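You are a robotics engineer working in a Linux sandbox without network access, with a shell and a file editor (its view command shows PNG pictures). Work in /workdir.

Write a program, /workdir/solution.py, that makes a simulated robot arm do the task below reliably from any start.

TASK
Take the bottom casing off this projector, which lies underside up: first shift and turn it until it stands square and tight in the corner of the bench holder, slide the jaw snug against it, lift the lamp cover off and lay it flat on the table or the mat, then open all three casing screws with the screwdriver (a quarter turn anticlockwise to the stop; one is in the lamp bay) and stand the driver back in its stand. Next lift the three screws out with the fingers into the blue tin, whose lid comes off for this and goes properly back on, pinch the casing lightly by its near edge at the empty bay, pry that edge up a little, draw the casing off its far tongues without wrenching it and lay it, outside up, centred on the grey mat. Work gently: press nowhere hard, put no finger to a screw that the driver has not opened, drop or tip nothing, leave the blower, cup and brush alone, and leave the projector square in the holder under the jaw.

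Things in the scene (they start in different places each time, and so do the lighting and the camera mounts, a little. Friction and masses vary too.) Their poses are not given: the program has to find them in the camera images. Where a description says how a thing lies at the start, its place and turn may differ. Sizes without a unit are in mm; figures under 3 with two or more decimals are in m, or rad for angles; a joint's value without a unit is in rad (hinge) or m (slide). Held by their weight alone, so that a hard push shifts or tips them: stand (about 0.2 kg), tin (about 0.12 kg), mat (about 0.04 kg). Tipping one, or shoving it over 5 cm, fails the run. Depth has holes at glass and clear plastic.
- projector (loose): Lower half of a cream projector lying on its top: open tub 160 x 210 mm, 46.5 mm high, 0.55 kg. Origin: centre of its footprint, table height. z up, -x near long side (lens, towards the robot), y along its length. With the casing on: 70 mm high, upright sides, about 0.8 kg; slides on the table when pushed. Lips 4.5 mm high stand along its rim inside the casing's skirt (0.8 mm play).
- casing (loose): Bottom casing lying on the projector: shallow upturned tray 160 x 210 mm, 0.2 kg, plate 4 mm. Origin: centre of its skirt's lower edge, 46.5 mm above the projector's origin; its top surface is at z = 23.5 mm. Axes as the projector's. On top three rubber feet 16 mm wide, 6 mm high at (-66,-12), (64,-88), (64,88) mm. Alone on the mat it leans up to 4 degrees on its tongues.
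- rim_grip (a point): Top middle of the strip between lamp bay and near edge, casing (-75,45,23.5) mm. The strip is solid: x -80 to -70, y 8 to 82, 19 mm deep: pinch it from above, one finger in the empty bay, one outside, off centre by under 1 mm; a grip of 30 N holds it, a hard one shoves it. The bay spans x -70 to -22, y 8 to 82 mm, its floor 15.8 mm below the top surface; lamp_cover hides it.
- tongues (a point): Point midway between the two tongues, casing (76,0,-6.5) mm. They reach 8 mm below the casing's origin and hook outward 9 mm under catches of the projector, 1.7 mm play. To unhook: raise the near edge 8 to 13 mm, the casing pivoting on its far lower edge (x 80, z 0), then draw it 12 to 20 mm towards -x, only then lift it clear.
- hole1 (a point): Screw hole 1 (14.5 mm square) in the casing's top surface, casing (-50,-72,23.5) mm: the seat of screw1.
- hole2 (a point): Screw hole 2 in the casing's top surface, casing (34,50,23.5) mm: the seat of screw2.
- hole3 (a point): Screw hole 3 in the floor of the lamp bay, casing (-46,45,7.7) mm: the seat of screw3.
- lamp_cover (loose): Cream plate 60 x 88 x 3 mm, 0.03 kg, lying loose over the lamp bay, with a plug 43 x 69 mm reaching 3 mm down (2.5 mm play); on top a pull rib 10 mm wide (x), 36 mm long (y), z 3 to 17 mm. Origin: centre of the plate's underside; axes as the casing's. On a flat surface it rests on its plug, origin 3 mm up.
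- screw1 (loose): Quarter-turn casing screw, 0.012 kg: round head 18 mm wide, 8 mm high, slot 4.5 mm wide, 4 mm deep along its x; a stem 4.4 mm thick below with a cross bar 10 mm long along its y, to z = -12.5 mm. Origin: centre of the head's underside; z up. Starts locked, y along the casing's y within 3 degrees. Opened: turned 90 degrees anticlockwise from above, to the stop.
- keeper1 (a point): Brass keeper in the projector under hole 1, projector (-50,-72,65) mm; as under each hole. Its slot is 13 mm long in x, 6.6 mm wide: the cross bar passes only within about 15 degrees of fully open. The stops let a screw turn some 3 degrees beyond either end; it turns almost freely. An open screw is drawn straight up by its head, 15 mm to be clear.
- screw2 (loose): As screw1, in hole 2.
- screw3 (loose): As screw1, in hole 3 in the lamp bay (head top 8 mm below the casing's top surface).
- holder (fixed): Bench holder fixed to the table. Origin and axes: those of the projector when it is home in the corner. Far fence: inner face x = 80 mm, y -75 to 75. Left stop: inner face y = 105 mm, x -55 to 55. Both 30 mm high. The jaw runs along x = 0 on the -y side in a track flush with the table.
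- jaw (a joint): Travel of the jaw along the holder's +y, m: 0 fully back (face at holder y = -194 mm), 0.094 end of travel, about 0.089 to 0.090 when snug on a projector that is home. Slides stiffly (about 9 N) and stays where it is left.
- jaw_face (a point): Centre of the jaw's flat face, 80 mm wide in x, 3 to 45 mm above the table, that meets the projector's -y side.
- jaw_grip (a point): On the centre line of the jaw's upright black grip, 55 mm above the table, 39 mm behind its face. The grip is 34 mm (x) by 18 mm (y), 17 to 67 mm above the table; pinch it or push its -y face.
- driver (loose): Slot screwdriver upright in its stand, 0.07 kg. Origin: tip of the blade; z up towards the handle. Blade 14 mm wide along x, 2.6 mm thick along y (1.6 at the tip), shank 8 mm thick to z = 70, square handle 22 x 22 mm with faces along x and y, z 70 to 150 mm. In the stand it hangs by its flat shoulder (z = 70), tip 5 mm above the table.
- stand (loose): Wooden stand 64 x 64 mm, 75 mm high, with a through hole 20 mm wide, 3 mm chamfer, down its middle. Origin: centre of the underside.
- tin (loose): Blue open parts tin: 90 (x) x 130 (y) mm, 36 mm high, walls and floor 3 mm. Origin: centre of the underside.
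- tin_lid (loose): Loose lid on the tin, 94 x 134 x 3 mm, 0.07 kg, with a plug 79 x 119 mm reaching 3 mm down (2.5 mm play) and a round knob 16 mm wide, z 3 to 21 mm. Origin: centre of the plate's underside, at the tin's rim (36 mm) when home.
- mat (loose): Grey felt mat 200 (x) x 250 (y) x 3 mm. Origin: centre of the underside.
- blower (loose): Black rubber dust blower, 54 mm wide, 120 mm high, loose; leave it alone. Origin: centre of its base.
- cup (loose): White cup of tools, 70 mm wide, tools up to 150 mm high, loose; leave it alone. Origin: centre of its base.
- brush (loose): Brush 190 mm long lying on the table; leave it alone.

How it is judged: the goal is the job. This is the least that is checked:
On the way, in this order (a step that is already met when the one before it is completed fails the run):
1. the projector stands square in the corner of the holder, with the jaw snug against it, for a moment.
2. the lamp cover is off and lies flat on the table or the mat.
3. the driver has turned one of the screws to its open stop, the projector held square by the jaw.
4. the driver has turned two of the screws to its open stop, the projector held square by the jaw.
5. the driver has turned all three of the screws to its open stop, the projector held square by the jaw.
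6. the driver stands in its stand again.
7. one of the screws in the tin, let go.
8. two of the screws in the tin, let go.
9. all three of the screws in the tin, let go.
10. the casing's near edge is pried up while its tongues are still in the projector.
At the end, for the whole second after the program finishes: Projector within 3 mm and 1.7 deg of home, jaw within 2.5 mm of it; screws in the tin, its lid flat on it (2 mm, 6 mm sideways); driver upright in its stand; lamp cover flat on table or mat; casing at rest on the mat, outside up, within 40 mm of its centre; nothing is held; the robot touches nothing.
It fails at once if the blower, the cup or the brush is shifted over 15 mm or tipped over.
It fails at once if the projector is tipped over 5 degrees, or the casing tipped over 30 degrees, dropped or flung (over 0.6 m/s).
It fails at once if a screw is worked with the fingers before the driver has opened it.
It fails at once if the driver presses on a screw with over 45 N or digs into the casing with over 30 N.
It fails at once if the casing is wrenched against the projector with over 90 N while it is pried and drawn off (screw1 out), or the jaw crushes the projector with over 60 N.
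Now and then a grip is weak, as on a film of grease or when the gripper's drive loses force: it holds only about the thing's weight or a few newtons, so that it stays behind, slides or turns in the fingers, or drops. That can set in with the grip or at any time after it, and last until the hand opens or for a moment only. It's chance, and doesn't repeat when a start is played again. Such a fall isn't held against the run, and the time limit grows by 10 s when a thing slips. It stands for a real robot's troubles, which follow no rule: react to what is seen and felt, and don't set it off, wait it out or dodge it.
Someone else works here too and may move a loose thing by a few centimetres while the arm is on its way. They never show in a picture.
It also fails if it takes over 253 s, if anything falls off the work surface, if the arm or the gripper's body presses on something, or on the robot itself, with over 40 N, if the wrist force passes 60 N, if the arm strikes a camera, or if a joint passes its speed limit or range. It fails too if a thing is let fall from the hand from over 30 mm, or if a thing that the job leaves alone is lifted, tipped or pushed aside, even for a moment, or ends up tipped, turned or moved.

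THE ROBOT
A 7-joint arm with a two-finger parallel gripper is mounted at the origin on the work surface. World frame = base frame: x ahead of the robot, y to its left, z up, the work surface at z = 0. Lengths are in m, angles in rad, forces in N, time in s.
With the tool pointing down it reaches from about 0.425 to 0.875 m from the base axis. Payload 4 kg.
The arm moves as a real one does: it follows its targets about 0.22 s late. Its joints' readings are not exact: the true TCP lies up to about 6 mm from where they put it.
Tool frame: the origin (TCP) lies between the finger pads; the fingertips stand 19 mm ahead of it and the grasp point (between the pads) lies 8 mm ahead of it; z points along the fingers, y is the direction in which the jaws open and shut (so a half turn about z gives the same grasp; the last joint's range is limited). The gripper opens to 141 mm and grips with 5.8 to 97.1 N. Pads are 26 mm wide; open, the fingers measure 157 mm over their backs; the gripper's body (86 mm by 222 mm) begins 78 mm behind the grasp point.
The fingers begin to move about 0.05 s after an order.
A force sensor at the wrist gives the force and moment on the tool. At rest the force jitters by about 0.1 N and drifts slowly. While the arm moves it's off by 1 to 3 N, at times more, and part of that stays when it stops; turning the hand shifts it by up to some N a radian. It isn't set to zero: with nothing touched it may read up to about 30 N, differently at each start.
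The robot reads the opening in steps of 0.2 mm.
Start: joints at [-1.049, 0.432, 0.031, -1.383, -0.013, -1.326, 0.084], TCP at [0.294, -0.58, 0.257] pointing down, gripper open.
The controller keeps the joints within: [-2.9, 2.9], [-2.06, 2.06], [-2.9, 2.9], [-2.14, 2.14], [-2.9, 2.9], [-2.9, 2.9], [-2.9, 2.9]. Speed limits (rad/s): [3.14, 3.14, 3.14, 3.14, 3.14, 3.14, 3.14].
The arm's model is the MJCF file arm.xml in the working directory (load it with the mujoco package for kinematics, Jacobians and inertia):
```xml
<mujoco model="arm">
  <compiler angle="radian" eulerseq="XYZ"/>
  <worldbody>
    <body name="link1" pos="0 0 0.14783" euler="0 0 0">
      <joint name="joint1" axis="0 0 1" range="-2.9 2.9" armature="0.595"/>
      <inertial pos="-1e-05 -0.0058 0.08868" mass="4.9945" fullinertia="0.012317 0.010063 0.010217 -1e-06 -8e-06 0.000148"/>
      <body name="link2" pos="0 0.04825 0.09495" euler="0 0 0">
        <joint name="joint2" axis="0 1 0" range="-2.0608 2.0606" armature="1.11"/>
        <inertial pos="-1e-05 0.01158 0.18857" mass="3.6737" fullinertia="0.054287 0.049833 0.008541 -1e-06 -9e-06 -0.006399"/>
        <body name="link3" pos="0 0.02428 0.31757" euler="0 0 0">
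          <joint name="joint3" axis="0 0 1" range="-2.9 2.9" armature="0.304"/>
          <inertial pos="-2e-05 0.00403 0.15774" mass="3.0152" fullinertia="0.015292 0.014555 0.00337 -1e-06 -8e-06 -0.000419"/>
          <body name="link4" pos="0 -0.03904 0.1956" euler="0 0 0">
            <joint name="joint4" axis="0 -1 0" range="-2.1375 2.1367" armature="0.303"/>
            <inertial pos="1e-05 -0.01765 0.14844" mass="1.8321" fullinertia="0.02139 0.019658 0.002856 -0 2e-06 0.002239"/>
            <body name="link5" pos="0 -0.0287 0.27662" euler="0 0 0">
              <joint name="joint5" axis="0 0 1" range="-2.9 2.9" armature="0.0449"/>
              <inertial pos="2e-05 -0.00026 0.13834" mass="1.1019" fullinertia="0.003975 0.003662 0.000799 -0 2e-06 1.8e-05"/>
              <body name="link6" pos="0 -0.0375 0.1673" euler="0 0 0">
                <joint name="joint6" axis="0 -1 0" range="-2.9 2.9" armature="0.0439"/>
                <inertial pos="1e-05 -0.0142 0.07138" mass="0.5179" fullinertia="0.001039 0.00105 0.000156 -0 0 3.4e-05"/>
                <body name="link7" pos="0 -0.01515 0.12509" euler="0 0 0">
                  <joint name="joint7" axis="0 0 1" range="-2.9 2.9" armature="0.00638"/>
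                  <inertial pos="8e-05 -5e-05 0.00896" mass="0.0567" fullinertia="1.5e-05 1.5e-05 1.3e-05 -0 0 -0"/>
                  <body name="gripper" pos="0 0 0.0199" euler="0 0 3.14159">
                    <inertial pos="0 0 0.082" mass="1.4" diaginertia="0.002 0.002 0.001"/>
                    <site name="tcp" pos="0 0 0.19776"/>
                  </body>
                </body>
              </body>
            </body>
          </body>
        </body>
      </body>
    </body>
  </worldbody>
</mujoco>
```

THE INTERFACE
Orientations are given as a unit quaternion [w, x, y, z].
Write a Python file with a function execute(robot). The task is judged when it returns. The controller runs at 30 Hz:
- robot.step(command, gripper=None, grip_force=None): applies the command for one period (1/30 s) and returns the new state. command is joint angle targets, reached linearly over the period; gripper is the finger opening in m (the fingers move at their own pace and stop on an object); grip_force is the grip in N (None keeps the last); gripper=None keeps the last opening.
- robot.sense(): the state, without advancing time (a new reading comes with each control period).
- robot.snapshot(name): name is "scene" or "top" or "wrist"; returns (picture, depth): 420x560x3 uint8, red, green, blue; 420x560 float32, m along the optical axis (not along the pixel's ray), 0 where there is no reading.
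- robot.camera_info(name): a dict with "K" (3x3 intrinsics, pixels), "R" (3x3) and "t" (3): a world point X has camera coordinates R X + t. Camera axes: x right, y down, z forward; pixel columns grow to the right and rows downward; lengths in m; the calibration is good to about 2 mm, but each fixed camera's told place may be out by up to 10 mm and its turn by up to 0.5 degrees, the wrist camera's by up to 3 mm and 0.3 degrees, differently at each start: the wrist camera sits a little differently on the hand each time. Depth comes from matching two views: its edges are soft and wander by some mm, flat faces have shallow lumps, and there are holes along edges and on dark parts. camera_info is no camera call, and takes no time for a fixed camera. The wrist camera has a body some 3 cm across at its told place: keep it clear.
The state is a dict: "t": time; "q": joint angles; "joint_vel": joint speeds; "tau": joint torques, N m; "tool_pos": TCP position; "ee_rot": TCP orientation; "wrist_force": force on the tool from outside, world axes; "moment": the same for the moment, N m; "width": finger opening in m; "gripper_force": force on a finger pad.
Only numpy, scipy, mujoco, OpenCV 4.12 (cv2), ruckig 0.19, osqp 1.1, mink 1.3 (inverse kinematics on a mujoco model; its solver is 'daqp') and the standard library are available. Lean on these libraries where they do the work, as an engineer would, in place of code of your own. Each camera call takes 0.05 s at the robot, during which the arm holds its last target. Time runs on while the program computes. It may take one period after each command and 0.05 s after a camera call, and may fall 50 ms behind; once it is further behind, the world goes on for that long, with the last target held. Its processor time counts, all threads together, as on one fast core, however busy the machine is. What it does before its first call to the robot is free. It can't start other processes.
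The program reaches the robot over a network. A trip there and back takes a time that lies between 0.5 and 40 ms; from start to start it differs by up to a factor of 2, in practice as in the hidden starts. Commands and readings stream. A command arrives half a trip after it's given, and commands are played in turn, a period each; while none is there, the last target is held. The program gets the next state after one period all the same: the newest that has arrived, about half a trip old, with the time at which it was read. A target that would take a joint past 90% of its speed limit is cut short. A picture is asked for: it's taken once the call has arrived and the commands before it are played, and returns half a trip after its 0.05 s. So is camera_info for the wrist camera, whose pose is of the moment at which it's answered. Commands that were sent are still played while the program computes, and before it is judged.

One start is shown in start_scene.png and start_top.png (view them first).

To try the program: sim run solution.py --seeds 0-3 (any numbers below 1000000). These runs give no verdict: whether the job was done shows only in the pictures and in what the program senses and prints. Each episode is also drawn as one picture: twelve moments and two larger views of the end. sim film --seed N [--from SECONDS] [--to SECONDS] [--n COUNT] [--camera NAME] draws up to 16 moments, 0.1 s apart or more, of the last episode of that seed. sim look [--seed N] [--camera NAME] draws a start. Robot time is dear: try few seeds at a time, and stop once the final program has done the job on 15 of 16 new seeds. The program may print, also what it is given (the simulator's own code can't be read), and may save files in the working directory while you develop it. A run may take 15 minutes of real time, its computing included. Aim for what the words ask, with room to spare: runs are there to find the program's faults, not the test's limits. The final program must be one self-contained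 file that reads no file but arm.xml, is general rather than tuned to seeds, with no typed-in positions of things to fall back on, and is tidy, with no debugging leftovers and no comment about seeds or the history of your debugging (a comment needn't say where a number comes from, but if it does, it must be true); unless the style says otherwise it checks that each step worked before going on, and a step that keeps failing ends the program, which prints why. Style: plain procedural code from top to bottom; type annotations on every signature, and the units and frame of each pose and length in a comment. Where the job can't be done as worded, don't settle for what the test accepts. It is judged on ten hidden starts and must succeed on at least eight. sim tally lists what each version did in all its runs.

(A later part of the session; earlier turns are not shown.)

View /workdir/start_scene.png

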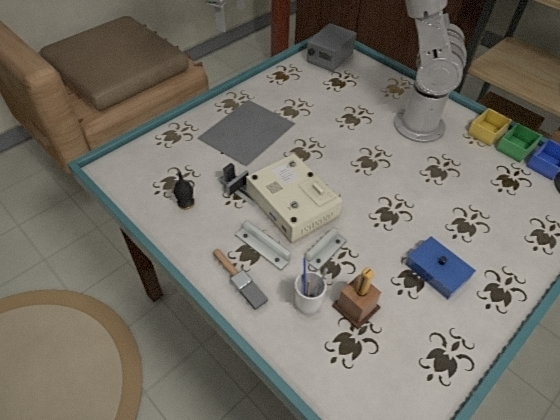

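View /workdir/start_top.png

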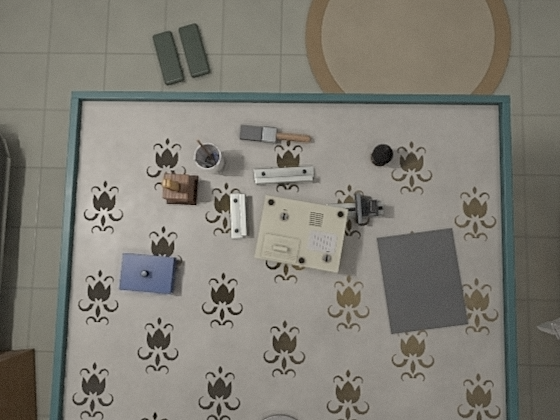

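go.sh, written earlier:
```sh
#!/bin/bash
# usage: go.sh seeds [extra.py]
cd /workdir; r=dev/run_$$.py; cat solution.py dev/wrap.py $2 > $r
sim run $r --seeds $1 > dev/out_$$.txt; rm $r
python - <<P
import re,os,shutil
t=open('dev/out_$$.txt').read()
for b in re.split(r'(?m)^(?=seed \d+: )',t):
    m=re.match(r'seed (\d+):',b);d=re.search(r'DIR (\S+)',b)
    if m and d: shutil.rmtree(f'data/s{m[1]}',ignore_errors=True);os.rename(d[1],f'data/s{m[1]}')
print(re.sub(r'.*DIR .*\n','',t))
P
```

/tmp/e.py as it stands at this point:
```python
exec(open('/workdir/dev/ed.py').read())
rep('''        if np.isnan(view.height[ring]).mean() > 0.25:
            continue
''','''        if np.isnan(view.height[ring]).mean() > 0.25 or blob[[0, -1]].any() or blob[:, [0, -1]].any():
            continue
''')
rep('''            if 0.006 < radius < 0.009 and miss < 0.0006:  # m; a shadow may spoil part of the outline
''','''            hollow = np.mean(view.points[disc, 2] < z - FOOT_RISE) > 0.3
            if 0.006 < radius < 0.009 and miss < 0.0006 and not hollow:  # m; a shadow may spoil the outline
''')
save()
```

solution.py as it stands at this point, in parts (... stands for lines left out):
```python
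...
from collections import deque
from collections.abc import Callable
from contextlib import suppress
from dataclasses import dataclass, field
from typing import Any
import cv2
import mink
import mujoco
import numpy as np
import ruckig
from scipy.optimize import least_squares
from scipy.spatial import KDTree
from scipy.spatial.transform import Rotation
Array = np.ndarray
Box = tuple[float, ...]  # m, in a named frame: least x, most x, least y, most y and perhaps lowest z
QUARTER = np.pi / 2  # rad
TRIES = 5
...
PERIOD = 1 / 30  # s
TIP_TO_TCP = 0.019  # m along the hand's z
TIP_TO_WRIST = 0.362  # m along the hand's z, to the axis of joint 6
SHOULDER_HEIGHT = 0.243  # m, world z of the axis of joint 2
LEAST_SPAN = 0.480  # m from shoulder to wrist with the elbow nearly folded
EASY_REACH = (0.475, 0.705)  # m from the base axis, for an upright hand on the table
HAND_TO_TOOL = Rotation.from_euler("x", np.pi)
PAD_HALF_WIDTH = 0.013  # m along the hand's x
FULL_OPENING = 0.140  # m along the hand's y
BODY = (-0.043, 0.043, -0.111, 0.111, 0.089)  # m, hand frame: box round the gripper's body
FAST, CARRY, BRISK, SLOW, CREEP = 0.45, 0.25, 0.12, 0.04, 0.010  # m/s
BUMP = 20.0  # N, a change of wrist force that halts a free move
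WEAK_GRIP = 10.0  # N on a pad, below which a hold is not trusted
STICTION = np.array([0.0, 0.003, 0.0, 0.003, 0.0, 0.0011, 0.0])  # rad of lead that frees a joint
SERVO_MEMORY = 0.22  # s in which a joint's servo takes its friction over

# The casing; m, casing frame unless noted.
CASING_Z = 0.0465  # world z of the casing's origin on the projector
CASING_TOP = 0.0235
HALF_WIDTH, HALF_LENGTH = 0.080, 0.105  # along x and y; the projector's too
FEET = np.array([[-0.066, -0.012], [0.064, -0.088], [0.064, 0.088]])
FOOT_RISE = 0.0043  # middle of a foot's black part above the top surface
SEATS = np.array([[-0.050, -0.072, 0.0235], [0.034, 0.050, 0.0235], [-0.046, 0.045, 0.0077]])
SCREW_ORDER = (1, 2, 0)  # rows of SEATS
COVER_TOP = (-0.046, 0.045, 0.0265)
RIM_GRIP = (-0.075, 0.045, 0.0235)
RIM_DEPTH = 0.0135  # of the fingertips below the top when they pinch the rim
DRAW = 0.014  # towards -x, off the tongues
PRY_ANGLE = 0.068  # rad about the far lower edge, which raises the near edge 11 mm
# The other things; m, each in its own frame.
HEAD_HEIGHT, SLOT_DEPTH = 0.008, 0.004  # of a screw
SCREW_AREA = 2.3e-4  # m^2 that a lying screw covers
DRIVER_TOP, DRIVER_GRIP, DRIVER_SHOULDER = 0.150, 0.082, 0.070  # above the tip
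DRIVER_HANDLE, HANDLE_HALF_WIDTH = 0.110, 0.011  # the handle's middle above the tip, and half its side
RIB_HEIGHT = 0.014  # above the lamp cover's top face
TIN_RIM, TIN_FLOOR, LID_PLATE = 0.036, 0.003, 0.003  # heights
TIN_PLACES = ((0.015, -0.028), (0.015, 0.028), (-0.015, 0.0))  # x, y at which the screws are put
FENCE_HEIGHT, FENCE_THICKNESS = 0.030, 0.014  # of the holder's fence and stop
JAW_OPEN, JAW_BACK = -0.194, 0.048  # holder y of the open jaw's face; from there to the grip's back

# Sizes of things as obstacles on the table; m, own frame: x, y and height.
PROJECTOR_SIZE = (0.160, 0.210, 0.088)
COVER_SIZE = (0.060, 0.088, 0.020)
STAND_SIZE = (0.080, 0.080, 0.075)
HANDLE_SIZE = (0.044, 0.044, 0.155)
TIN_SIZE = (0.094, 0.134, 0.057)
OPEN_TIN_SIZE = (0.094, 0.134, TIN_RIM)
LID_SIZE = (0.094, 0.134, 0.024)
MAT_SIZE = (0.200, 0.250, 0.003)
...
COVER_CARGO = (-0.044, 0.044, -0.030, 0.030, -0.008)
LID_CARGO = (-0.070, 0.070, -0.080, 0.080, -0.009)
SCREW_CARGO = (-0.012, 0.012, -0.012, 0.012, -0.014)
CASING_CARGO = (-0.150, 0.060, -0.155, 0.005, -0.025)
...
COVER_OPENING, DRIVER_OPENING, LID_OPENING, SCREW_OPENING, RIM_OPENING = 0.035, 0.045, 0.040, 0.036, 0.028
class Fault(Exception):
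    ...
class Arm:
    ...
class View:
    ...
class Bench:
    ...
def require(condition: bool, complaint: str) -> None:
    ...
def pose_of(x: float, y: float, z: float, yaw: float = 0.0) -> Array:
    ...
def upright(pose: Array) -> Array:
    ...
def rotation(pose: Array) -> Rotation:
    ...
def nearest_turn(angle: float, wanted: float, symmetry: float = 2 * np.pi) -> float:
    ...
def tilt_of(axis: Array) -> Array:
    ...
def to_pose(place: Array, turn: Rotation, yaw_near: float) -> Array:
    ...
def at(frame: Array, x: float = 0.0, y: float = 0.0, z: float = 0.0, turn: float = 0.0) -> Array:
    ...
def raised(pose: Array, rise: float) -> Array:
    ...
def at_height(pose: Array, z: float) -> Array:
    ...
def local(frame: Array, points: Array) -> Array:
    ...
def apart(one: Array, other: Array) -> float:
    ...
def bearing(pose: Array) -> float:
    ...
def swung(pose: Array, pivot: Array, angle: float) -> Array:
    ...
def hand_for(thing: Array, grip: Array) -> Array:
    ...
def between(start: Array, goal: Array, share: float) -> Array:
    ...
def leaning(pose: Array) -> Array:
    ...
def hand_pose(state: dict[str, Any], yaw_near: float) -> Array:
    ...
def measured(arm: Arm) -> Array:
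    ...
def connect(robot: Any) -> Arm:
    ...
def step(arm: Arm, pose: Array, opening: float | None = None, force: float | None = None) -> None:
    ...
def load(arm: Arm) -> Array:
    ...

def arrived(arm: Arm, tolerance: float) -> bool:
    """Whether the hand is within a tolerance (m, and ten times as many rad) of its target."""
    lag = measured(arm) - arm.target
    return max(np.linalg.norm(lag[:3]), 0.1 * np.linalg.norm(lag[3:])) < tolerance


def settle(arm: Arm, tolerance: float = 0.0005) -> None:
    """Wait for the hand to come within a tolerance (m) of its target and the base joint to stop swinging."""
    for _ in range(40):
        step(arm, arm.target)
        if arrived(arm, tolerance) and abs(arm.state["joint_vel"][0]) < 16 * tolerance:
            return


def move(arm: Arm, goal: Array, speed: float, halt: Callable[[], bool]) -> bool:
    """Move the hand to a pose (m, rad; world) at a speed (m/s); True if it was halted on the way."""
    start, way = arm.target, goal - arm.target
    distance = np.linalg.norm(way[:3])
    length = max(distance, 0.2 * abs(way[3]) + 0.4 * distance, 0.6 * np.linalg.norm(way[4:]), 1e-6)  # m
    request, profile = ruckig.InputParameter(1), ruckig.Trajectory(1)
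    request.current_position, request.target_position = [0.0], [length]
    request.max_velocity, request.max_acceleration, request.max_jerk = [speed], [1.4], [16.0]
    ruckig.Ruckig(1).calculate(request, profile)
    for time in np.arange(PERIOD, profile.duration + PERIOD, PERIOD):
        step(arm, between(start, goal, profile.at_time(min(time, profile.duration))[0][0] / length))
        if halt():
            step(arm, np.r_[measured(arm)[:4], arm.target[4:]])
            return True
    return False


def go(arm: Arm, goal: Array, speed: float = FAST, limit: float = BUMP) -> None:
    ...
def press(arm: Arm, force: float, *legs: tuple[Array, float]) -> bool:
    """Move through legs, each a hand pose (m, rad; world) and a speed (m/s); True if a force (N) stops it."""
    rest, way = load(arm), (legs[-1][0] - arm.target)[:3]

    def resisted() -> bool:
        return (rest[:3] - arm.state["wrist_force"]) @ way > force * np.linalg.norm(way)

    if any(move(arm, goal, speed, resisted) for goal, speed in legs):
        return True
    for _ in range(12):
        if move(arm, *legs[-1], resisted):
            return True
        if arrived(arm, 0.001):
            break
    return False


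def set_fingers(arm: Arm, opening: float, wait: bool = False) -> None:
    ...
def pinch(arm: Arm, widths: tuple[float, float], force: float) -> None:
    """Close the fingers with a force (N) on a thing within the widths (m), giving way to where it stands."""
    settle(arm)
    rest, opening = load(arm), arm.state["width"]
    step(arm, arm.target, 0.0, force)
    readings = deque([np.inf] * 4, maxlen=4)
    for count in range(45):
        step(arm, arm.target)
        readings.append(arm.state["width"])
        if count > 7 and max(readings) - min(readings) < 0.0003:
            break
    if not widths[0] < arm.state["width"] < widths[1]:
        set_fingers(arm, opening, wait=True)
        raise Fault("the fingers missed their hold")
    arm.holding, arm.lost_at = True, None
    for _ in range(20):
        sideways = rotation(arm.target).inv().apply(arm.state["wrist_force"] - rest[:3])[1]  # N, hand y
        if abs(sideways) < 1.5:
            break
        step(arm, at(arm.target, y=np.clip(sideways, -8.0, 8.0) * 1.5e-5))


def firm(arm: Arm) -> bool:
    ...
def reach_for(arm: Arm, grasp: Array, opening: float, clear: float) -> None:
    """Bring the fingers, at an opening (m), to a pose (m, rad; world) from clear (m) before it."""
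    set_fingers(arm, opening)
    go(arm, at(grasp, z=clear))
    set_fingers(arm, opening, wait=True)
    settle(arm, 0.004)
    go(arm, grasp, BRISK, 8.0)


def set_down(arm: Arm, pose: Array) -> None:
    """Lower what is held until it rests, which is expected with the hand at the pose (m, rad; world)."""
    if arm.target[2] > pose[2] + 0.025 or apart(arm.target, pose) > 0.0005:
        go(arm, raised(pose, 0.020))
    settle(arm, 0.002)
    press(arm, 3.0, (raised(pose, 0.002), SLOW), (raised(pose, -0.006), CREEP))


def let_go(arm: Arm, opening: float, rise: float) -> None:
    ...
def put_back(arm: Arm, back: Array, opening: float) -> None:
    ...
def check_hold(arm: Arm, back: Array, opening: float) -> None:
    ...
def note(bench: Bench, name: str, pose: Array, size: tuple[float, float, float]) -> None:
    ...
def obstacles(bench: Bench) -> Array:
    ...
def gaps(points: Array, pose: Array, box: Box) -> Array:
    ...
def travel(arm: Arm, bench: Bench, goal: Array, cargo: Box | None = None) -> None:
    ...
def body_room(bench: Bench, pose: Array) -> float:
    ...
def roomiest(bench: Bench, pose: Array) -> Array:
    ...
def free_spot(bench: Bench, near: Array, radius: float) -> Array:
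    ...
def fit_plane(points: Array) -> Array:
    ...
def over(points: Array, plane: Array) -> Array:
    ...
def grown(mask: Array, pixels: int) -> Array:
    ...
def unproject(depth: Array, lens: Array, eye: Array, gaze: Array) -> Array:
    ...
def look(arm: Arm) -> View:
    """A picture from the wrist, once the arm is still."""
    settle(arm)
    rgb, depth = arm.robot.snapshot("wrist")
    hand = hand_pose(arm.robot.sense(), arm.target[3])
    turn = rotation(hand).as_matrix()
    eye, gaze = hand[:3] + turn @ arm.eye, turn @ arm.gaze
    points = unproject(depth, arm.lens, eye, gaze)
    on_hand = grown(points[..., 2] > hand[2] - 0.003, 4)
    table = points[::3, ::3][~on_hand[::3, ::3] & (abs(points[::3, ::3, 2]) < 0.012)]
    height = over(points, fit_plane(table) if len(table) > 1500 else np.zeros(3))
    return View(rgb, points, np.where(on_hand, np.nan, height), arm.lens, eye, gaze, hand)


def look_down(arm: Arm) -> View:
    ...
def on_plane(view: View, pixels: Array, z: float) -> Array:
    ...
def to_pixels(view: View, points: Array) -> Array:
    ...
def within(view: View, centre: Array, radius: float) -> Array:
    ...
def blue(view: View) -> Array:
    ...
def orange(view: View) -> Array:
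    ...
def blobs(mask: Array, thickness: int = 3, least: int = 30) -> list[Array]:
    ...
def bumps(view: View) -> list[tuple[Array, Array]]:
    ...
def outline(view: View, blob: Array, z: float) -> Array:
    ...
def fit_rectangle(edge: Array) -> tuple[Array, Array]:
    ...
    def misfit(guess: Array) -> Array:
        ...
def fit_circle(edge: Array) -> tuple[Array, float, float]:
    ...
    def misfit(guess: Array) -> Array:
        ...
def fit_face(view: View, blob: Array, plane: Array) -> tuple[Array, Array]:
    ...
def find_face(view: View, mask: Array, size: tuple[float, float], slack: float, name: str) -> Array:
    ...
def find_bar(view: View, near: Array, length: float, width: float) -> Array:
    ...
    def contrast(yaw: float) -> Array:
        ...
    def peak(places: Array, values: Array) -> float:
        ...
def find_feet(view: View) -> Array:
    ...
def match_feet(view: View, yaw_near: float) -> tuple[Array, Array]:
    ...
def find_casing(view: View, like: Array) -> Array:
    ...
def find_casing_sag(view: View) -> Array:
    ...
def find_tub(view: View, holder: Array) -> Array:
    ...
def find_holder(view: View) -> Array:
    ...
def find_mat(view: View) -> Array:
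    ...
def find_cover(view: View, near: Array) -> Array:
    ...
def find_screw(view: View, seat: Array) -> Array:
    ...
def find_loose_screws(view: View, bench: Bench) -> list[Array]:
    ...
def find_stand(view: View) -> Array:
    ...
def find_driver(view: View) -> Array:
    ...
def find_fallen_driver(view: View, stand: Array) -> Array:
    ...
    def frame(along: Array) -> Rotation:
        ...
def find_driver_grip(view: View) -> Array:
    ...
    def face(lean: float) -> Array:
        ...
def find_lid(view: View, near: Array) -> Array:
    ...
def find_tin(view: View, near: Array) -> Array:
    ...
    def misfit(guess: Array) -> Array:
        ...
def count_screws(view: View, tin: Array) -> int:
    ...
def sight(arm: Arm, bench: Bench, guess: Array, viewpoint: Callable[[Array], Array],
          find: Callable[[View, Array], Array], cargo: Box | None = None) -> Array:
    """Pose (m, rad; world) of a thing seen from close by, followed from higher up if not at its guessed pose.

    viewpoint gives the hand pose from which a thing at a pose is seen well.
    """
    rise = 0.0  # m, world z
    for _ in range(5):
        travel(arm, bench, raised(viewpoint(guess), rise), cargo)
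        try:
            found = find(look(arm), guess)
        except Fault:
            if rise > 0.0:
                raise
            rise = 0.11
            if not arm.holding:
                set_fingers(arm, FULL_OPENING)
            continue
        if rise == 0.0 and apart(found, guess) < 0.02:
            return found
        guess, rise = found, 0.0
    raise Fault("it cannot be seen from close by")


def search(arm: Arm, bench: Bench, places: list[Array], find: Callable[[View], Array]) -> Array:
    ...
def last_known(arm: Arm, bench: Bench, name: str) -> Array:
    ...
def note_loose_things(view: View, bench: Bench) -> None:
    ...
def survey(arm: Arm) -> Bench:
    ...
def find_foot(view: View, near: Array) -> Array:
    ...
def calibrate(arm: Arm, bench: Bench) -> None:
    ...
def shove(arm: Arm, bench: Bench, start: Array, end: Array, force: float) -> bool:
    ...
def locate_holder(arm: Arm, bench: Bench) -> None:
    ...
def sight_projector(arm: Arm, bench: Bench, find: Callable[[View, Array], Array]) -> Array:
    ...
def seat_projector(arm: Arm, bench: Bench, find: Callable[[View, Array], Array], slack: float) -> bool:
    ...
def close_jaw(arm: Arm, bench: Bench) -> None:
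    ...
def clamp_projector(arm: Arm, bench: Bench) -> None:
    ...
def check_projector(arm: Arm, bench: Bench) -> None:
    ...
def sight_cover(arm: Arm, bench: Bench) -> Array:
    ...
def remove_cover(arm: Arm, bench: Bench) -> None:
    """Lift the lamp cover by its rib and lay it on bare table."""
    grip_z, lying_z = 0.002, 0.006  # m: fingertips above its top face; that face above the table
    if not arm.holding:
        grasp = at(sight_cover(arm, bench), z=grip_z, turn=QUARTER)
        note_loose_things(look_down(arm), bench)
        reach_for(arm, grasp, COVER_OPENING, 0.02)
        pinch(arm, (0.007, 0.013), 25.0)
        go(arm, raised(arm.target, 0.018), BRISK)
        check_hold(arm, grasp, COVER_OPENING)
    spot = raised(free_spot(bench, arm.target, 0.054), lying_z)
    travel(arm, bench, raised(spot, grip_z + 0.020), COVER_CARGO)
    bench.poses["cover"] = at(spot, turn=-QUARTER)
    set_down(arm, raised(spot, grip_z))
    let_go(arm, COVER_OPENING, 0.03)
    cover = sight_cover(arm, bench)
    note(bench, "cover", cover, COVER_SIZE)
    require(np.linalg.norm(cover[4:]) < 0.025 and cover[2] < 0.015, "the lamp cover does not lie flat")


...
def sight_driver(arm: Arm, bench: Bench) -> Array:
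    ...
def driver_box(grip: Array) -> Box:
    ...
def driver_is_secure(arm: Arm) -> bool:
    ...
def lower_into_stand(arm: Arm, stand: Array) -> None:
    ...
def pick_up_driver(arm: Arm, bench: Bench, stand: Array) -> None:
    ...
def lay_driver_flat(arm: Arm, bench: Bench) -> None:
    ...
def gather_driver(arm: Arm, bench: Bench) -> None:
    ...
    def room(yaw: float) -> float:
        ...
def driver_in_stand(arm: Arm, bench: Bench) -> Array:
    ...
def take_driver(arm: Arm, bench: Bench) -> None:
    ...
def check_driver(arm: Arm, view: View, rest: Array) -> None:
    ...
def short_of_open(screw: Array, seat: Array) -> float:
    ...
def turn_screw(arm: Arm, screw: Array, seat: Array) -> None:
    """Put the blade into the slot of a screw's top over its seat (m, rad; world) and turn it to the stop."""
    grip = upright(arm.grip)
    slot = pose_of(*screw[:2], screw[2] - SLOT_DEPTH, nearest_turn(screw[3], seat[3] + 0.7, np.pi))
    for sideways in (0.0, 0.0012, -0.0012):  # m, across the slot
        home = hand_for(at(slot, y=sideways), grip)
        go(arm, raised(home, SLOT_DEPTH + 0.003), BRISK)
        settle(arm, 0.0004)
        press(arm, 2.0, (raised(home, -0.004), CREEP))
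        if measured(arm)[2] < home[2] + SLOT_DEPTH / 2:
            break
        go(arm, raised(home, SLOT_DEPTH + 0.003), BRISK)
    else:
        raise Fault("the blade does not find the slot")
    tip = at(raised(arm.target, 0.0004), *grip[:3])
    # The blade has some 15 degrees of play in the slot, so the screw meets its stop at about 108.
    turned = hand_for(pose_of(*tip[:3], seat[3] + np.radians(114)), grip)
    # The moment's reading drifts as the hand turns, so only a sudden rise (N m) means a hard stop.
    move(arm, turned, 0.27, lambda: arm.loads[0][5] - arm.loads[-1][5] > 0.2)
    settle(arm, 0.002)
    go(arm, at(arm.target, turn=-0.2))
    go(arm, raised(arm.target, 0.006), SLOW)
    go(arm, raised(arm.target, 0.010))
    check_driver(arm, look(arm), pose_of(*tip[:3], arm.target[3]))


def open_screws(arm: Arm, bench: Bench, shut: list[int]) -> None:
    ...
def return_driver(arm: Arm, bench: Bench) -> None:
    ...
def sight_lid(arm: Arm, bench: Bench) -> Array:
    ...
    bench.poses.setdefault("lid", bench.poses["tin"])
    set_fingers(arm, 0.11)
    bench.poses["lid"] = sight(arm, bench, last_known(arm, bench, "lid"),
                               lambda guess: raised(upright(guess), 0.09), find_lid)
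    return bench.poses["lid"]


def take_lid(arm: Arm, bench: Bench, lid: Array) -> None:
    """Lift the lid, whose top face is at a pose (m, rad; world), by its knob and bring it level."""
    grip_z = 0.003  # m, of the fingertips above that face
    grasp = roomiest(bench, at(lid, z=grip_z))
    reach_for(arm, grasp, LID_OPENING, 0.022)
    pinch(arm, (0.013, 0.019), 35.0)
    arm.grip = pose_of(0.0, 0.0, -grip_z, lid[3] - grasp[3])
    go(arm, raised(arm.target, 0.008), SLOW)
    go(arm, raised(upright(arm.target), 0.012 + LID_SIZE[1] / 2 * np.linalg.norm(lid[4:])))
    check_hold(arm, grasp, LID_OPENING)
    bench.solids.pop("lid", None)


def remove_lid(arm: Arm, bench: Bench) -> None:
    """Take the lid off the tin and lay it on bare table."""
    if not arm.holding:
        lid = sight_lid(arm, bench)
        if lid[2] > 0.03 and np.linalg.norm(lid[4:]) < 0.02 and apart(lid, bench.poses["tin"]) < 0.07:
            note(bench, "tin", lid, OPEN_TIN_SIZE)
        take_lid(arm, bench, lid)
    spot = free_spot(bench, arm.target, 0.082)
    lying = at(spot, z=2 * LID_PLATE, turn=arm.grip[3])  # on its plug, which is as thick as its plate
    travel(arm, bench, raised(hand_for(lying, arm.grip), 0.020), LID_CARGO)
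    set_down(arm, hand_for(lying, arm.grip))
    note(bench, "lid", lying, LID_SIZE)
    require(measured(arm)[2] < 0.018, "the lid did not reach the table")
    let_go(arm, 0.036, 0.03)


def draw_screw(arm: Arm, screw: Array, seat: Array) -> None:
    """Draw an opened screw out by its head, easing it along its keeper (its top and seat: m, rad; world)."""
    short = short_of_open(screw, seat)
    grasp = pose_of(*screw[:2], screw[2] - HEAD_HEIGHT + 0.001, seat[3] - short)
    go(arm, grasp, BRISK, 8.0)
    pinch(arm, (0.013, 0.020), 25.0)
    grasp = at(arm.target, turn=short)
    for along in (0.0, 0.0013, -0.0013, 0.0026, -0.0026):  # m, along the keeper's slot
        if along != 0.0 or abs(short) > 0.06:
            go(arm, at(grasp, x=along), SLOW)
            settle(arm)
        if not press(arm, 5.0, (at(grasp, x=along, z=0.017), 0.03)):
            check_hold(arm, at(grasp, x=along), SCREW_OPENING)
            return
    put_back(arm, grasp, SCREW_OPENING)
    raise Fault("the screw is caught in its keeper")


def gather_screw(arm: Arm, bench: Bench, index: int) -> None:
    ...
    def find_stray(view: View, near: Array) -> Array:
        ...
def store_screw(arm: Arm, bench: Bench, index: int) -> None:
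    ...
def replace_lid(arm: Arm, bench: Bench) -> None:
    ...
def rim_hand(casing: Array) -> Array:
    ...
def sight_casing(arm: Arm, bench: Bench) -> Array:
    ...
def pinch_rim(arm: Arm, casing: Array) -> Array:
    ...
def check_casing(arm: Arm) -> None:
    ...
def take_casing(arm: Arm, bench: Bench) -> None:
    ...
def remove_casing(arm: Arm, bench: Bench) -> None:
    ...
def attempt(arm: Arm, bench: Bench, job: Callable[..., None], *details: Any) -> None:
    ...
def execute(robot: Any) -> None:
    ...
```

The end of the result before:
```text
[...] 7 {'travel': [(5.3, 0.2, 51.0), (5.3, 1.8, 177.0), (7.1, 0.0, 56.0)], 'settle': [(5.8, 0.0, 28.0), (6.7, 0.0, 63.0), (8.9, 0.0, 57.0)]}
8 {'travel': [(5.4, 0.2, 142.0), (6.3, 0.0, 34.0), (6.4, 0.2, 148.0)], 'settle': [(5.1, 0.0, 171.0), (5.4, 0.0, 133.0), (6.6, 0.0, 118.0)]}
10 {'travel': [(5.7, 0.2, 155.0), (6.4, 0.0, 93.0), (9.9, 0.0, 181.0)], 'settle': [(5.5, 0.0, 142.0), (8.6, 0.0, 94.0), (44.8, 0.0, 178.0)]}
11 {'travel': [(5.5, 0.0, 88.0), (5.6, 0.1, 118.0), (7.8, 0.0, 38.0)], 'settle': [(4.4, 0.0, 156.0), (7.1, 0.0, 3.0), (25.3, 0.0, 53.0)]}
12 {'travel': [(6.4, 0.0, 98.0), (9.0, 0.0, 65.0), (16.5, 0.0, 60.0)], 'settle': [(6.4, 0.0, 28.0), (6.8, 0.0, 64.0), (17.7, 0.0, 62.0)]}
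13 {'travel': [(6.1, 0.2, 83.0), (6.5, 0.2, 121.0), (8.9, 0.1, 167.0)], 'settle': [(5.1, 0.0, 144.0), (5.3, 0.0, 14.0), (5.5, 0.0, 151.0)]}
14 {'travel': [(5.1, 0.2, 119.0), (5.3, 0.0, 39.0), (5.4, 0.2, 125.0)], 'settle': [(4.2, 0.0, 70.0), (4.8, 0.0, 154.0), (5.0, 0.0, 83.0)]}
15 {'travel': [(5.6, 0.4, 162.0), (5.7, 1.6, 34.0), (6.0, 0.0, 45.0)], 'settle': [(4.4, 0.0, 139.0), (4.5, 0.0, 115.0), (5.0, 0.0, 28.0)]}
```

```bash
cd /workdir && cat > /tmp/e.py <<'E'
exec(open('/workdir/dev/ed.py').read())
rep('BUMP = 20.0','BUMP = 15.0')
cut('def settle(','def move(','''def stop(arm: Arm) -> None:
    """Keep the hand where it has got to, which is short of its target."""
    step(arm, np.r_[measured(arm)[:4], arm.target[4:]])


def settle(arm: Arm, tolerance: float = 0.0005, limit: float = BUMP) -> None:
    """Let the hand come to rest within a tolerance (m) of its target, meeting no force over the limit (N)."""
    before = arm.state["wrist_force"]
    for _ in range(40):
        step(arm, arm.target)
        if np.linalg.norm(arm.state["wrist_force"] - before) > limit:
            stop(arm)
            raise Fault("the hand met something on its way")
        if arrived(arm, tolerance) and abs(arm.state["joint_vel"][0]) < 16 * tolerance:
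            return


''')
rep('''            step(arm, np.r_[measured(arm)[:4], arm.target[4:]])
            return True''','''            stop(arm)
            return True''')
rep('''    go(arm, raised(arm.target, 0.006), SLOW)
    go(arm, raised(arm.target, 0.010))''','''    go(arm, raised(arm.target, 0.006), SLOW, 30.0)
    go(arm, raised(arm.target, 0.010), FAST, 30.0)''')
rep('''    settle(arm, 0.002)
    go(arm, at(arm.target, turn=-0.2))''','''    settle(arm, 0.002, 20.0)
    go(arm, at(arm.target, turn=-0.2))''')
cut('def take_lid(','def remove_lid(','''def lid_grasp(bench: Bench, lid: Array) -> Array:
    """The hand pose that pinches the knob of the lid whose top face is at a pose (both m, rad; world)."""
    along_knob = roomiest(bench, at(lid, z=0.003))
    wrist = at(along_knob, z=TIP_TO_WRIST)[:3]
    if np.linalg.norm(wrist - (0.0, 0.0, SHOULDER_HEIGHT)) > LEAST_SPAN or np.linalg.norm(lid[4:]) < LEANS:
        return along_knob
    across_slope = nearest_turn(np.arctan2(lid[5], lid[4]) - QUARTER, 0.0, np.pi)
    return pose_of(*at(lid, z=0.012)[:2], lid[2] + 0.003 + 0.008 * np.linalg.norm(lid[4:]), across_slope)


def take_lid(arm: Arm, bench: Bench, lid: Array) -> None:
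    """Lift the lid, whose top face is at a pose (m, rad; world), by its knob and bring it level."""
    grasp = lid_grasp(bench, lid)
    reach_for(arm, grasp, LID_OPENING, 0.022)
    pinch(arm, (0.013, 0.019), 35.0)
    arm.grip = to_pose(local(grasp, lid[:3]), rotation(grasp).inv() * rotation(lid), lid[3] - grasp[3])
    go(arm, raised(arm.target, 0.008), SLOW)
    go(arm, hand_for(raised(upright(lid), 0.020 + LID_SIZE[1] / 2 * np.linalg.norm(lid[4:])), arm.grip))
    check_hold(arm, grasp, LID_OPENING)
    bench.solids.pop("lid", None)


''')
rep('''TIN_PLACES =''','''LEANS = 0.1  # rad, a tilt of the lid that is more than its plug's height can give
TIN_PLACES =''')
rep('''    travel(arm, bench, raised(hand_for(lying, arm.grip), 0.020), LID_CARGO)
    set_down(arm, hand_for(lying, arm.grip))
    note(bench, "lid", lying, LID_SIZE)
    require(measured(arm)[2] < 0.018, "the lid did not reach the table")
''','''    down = hand_for(lying, arm.grip)
    travel(arm, bench, raised(down, 0.020), LID_CARGO)
    set_down(arm, down)
    note(bench, "lid", lying, LID_SIZE)
    require(measured(arm)[2] < down[2] + 0.009, "the lid did not reach the table")
''')
rep('''    if not arm.holding:
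        take_lid(arm, bench, sight_lid(arm, bench))
    tin =''','''    if not arm.holding:
        take_lid(arm, bench, sight_lid(arm, bench))
    if np.linalg.norm(arm.grip[4:]) > LEANS:  # held askew, it is first laid on the table and taken afresh
        remove_lid(arm, bench)
        take_lid(arm, bench, sight_lid(arm, bench))
    tin =''')
rep('''    go(arm, grasp, BRISK, 8.0)


def set_down''','''    go(arm, grasp, BRISK, 8.0)
    settle(arm, limit=10.0)


def set_down''')
rep('''    go(arm, grasp, BRISK, 8.0)
    pinch(arm, (0.013, 0.020), 25.0)''','''    go(arm, grasp, BRISK, 8.0)
    settle(arm, limit=10.0)
    pinch(arm, (0.013, 0.020), 25.0)''')
rep('''    go(arm, grasp, BRISK, 8.0)
    settle(arm, limit=10.0)''','''    go(arm, grasp, BRISK, 8.0)''')
rep('''    settle(arm)
    rest, opening''','''    settle(arm, limit=10.0)
    rest, opening''')
save()
E
python /tmp/e.py
(dev/go.sh 10 dev/i3.py > /tmp/o1 &  dev/go.sh 16 dev/i2.py > /tmp/o3 & dev/go.sh 17-18 > /tmp/o2 & wait); cat /tmp/o1 /tmp/o2 /tmp/o3
```

```text
seed 10: ran (182.33 s, 1.18 s of it while the program computed)
  peaks (forces smoothed over 0.04 s; joint_speed as a share of its limit): {'wrist_N': 22.32, 'joint_speed': 0.73}
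  printed:
    [83.0] INJECT ('return_driver', 0.12)
    [85.0] 85 s, return_driver: it slipped out of the fingers
    [165.1] INJECT ('replace_lid', 0.1)
    [166.2] 166 s, replace_lid: it slipped out of the fingers
    [169.3] 169 s, replace_lid: the lid is not to be seen
    [172.7] 173 s, replace_lid: the lid is not to be seen
    [176.3] 176 s, replace_lid: the lid is not to be seen
    [180.1] 180 s, replace_lid: the lid is not to be seen
    [180.7] Stopped: replace_lid failed 5 times.
    [180.7] end
seed 10 drawn, picture: /workdir/pics/film_54_10.png
1 run

seed 17: ran (159.2 s, 0.78 s of it while the program computed)
  peaks (forces smoothed over 0.04 s; joint_speed as a share of its limit): {'wrist_N': 23.01, 'joint_speed': 0.73}
  printed:
    [144.2] 144 s, replace_lid: the hand met something on its way
    [144.2] 144 s, replace_lid: the hand met something on its way
    [151.0] 151 s, replace_lid: the lid is not properly on
    [157.4] 157 s, replace_lid: the hand met something on its way
    [157.5] 158 s, replace_lid: the hand met something on its way
    [157.5] Stopped: replace_lid failed 5 times.
    [157.5] end
seed 18: ran (180.94 s, 0.61 s of it while the program computed)
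  peaks (forces smoothed over 0.04 s; joint_speed as a share of its limit): {'wrist_N': 23.14, 'joint_speed': 0.73}; upsets: ['mat was moved 35 mm at 160.6 s']
  printed:
    [165.6] 166 s, remove_casing: the casing does not lie centred on the mat
    [179.3] Done: the casing lies on the mat.
    [179.3] end
seed 17 drawn, picture: /workdir/pics/film_52_17.png
seed 18 drawn, picture: /workdir/pics/film_52_18.png
2 run

seed 16: ran (198.31 s, 1.07 s of it while the program computed)
  peaks (forces smoothed over 0.04 s; joint_speed as a share of its limit): {'wrist_N': 24.6, 'joint_speed': 0.74}; upsets: ['mat was moved 20 mm at 1.1 s']
  printed:
    [99.2] INJECT ('remove_lid', 0.06)
    [100.1] 100 s, remove_lid: it slipped out of the fingers
    [118.2] INJECT ('store_screw', 0.03)
    [118.8] 119 s, store_screw: it slipped out of the fingers
    [127.5] 127 s, store_screw: the hand met something on its way
    [178.4] INJECT ('remove_casing', 0.12)
    [179.3] 179 s, remove_casing: it slipped out of the fingers
    [196.5] Done: the casing lies on the mat.
    [196.5] end
seed 16 drawn, picture: /workdir/pics/film_53_16.png
1 run
```

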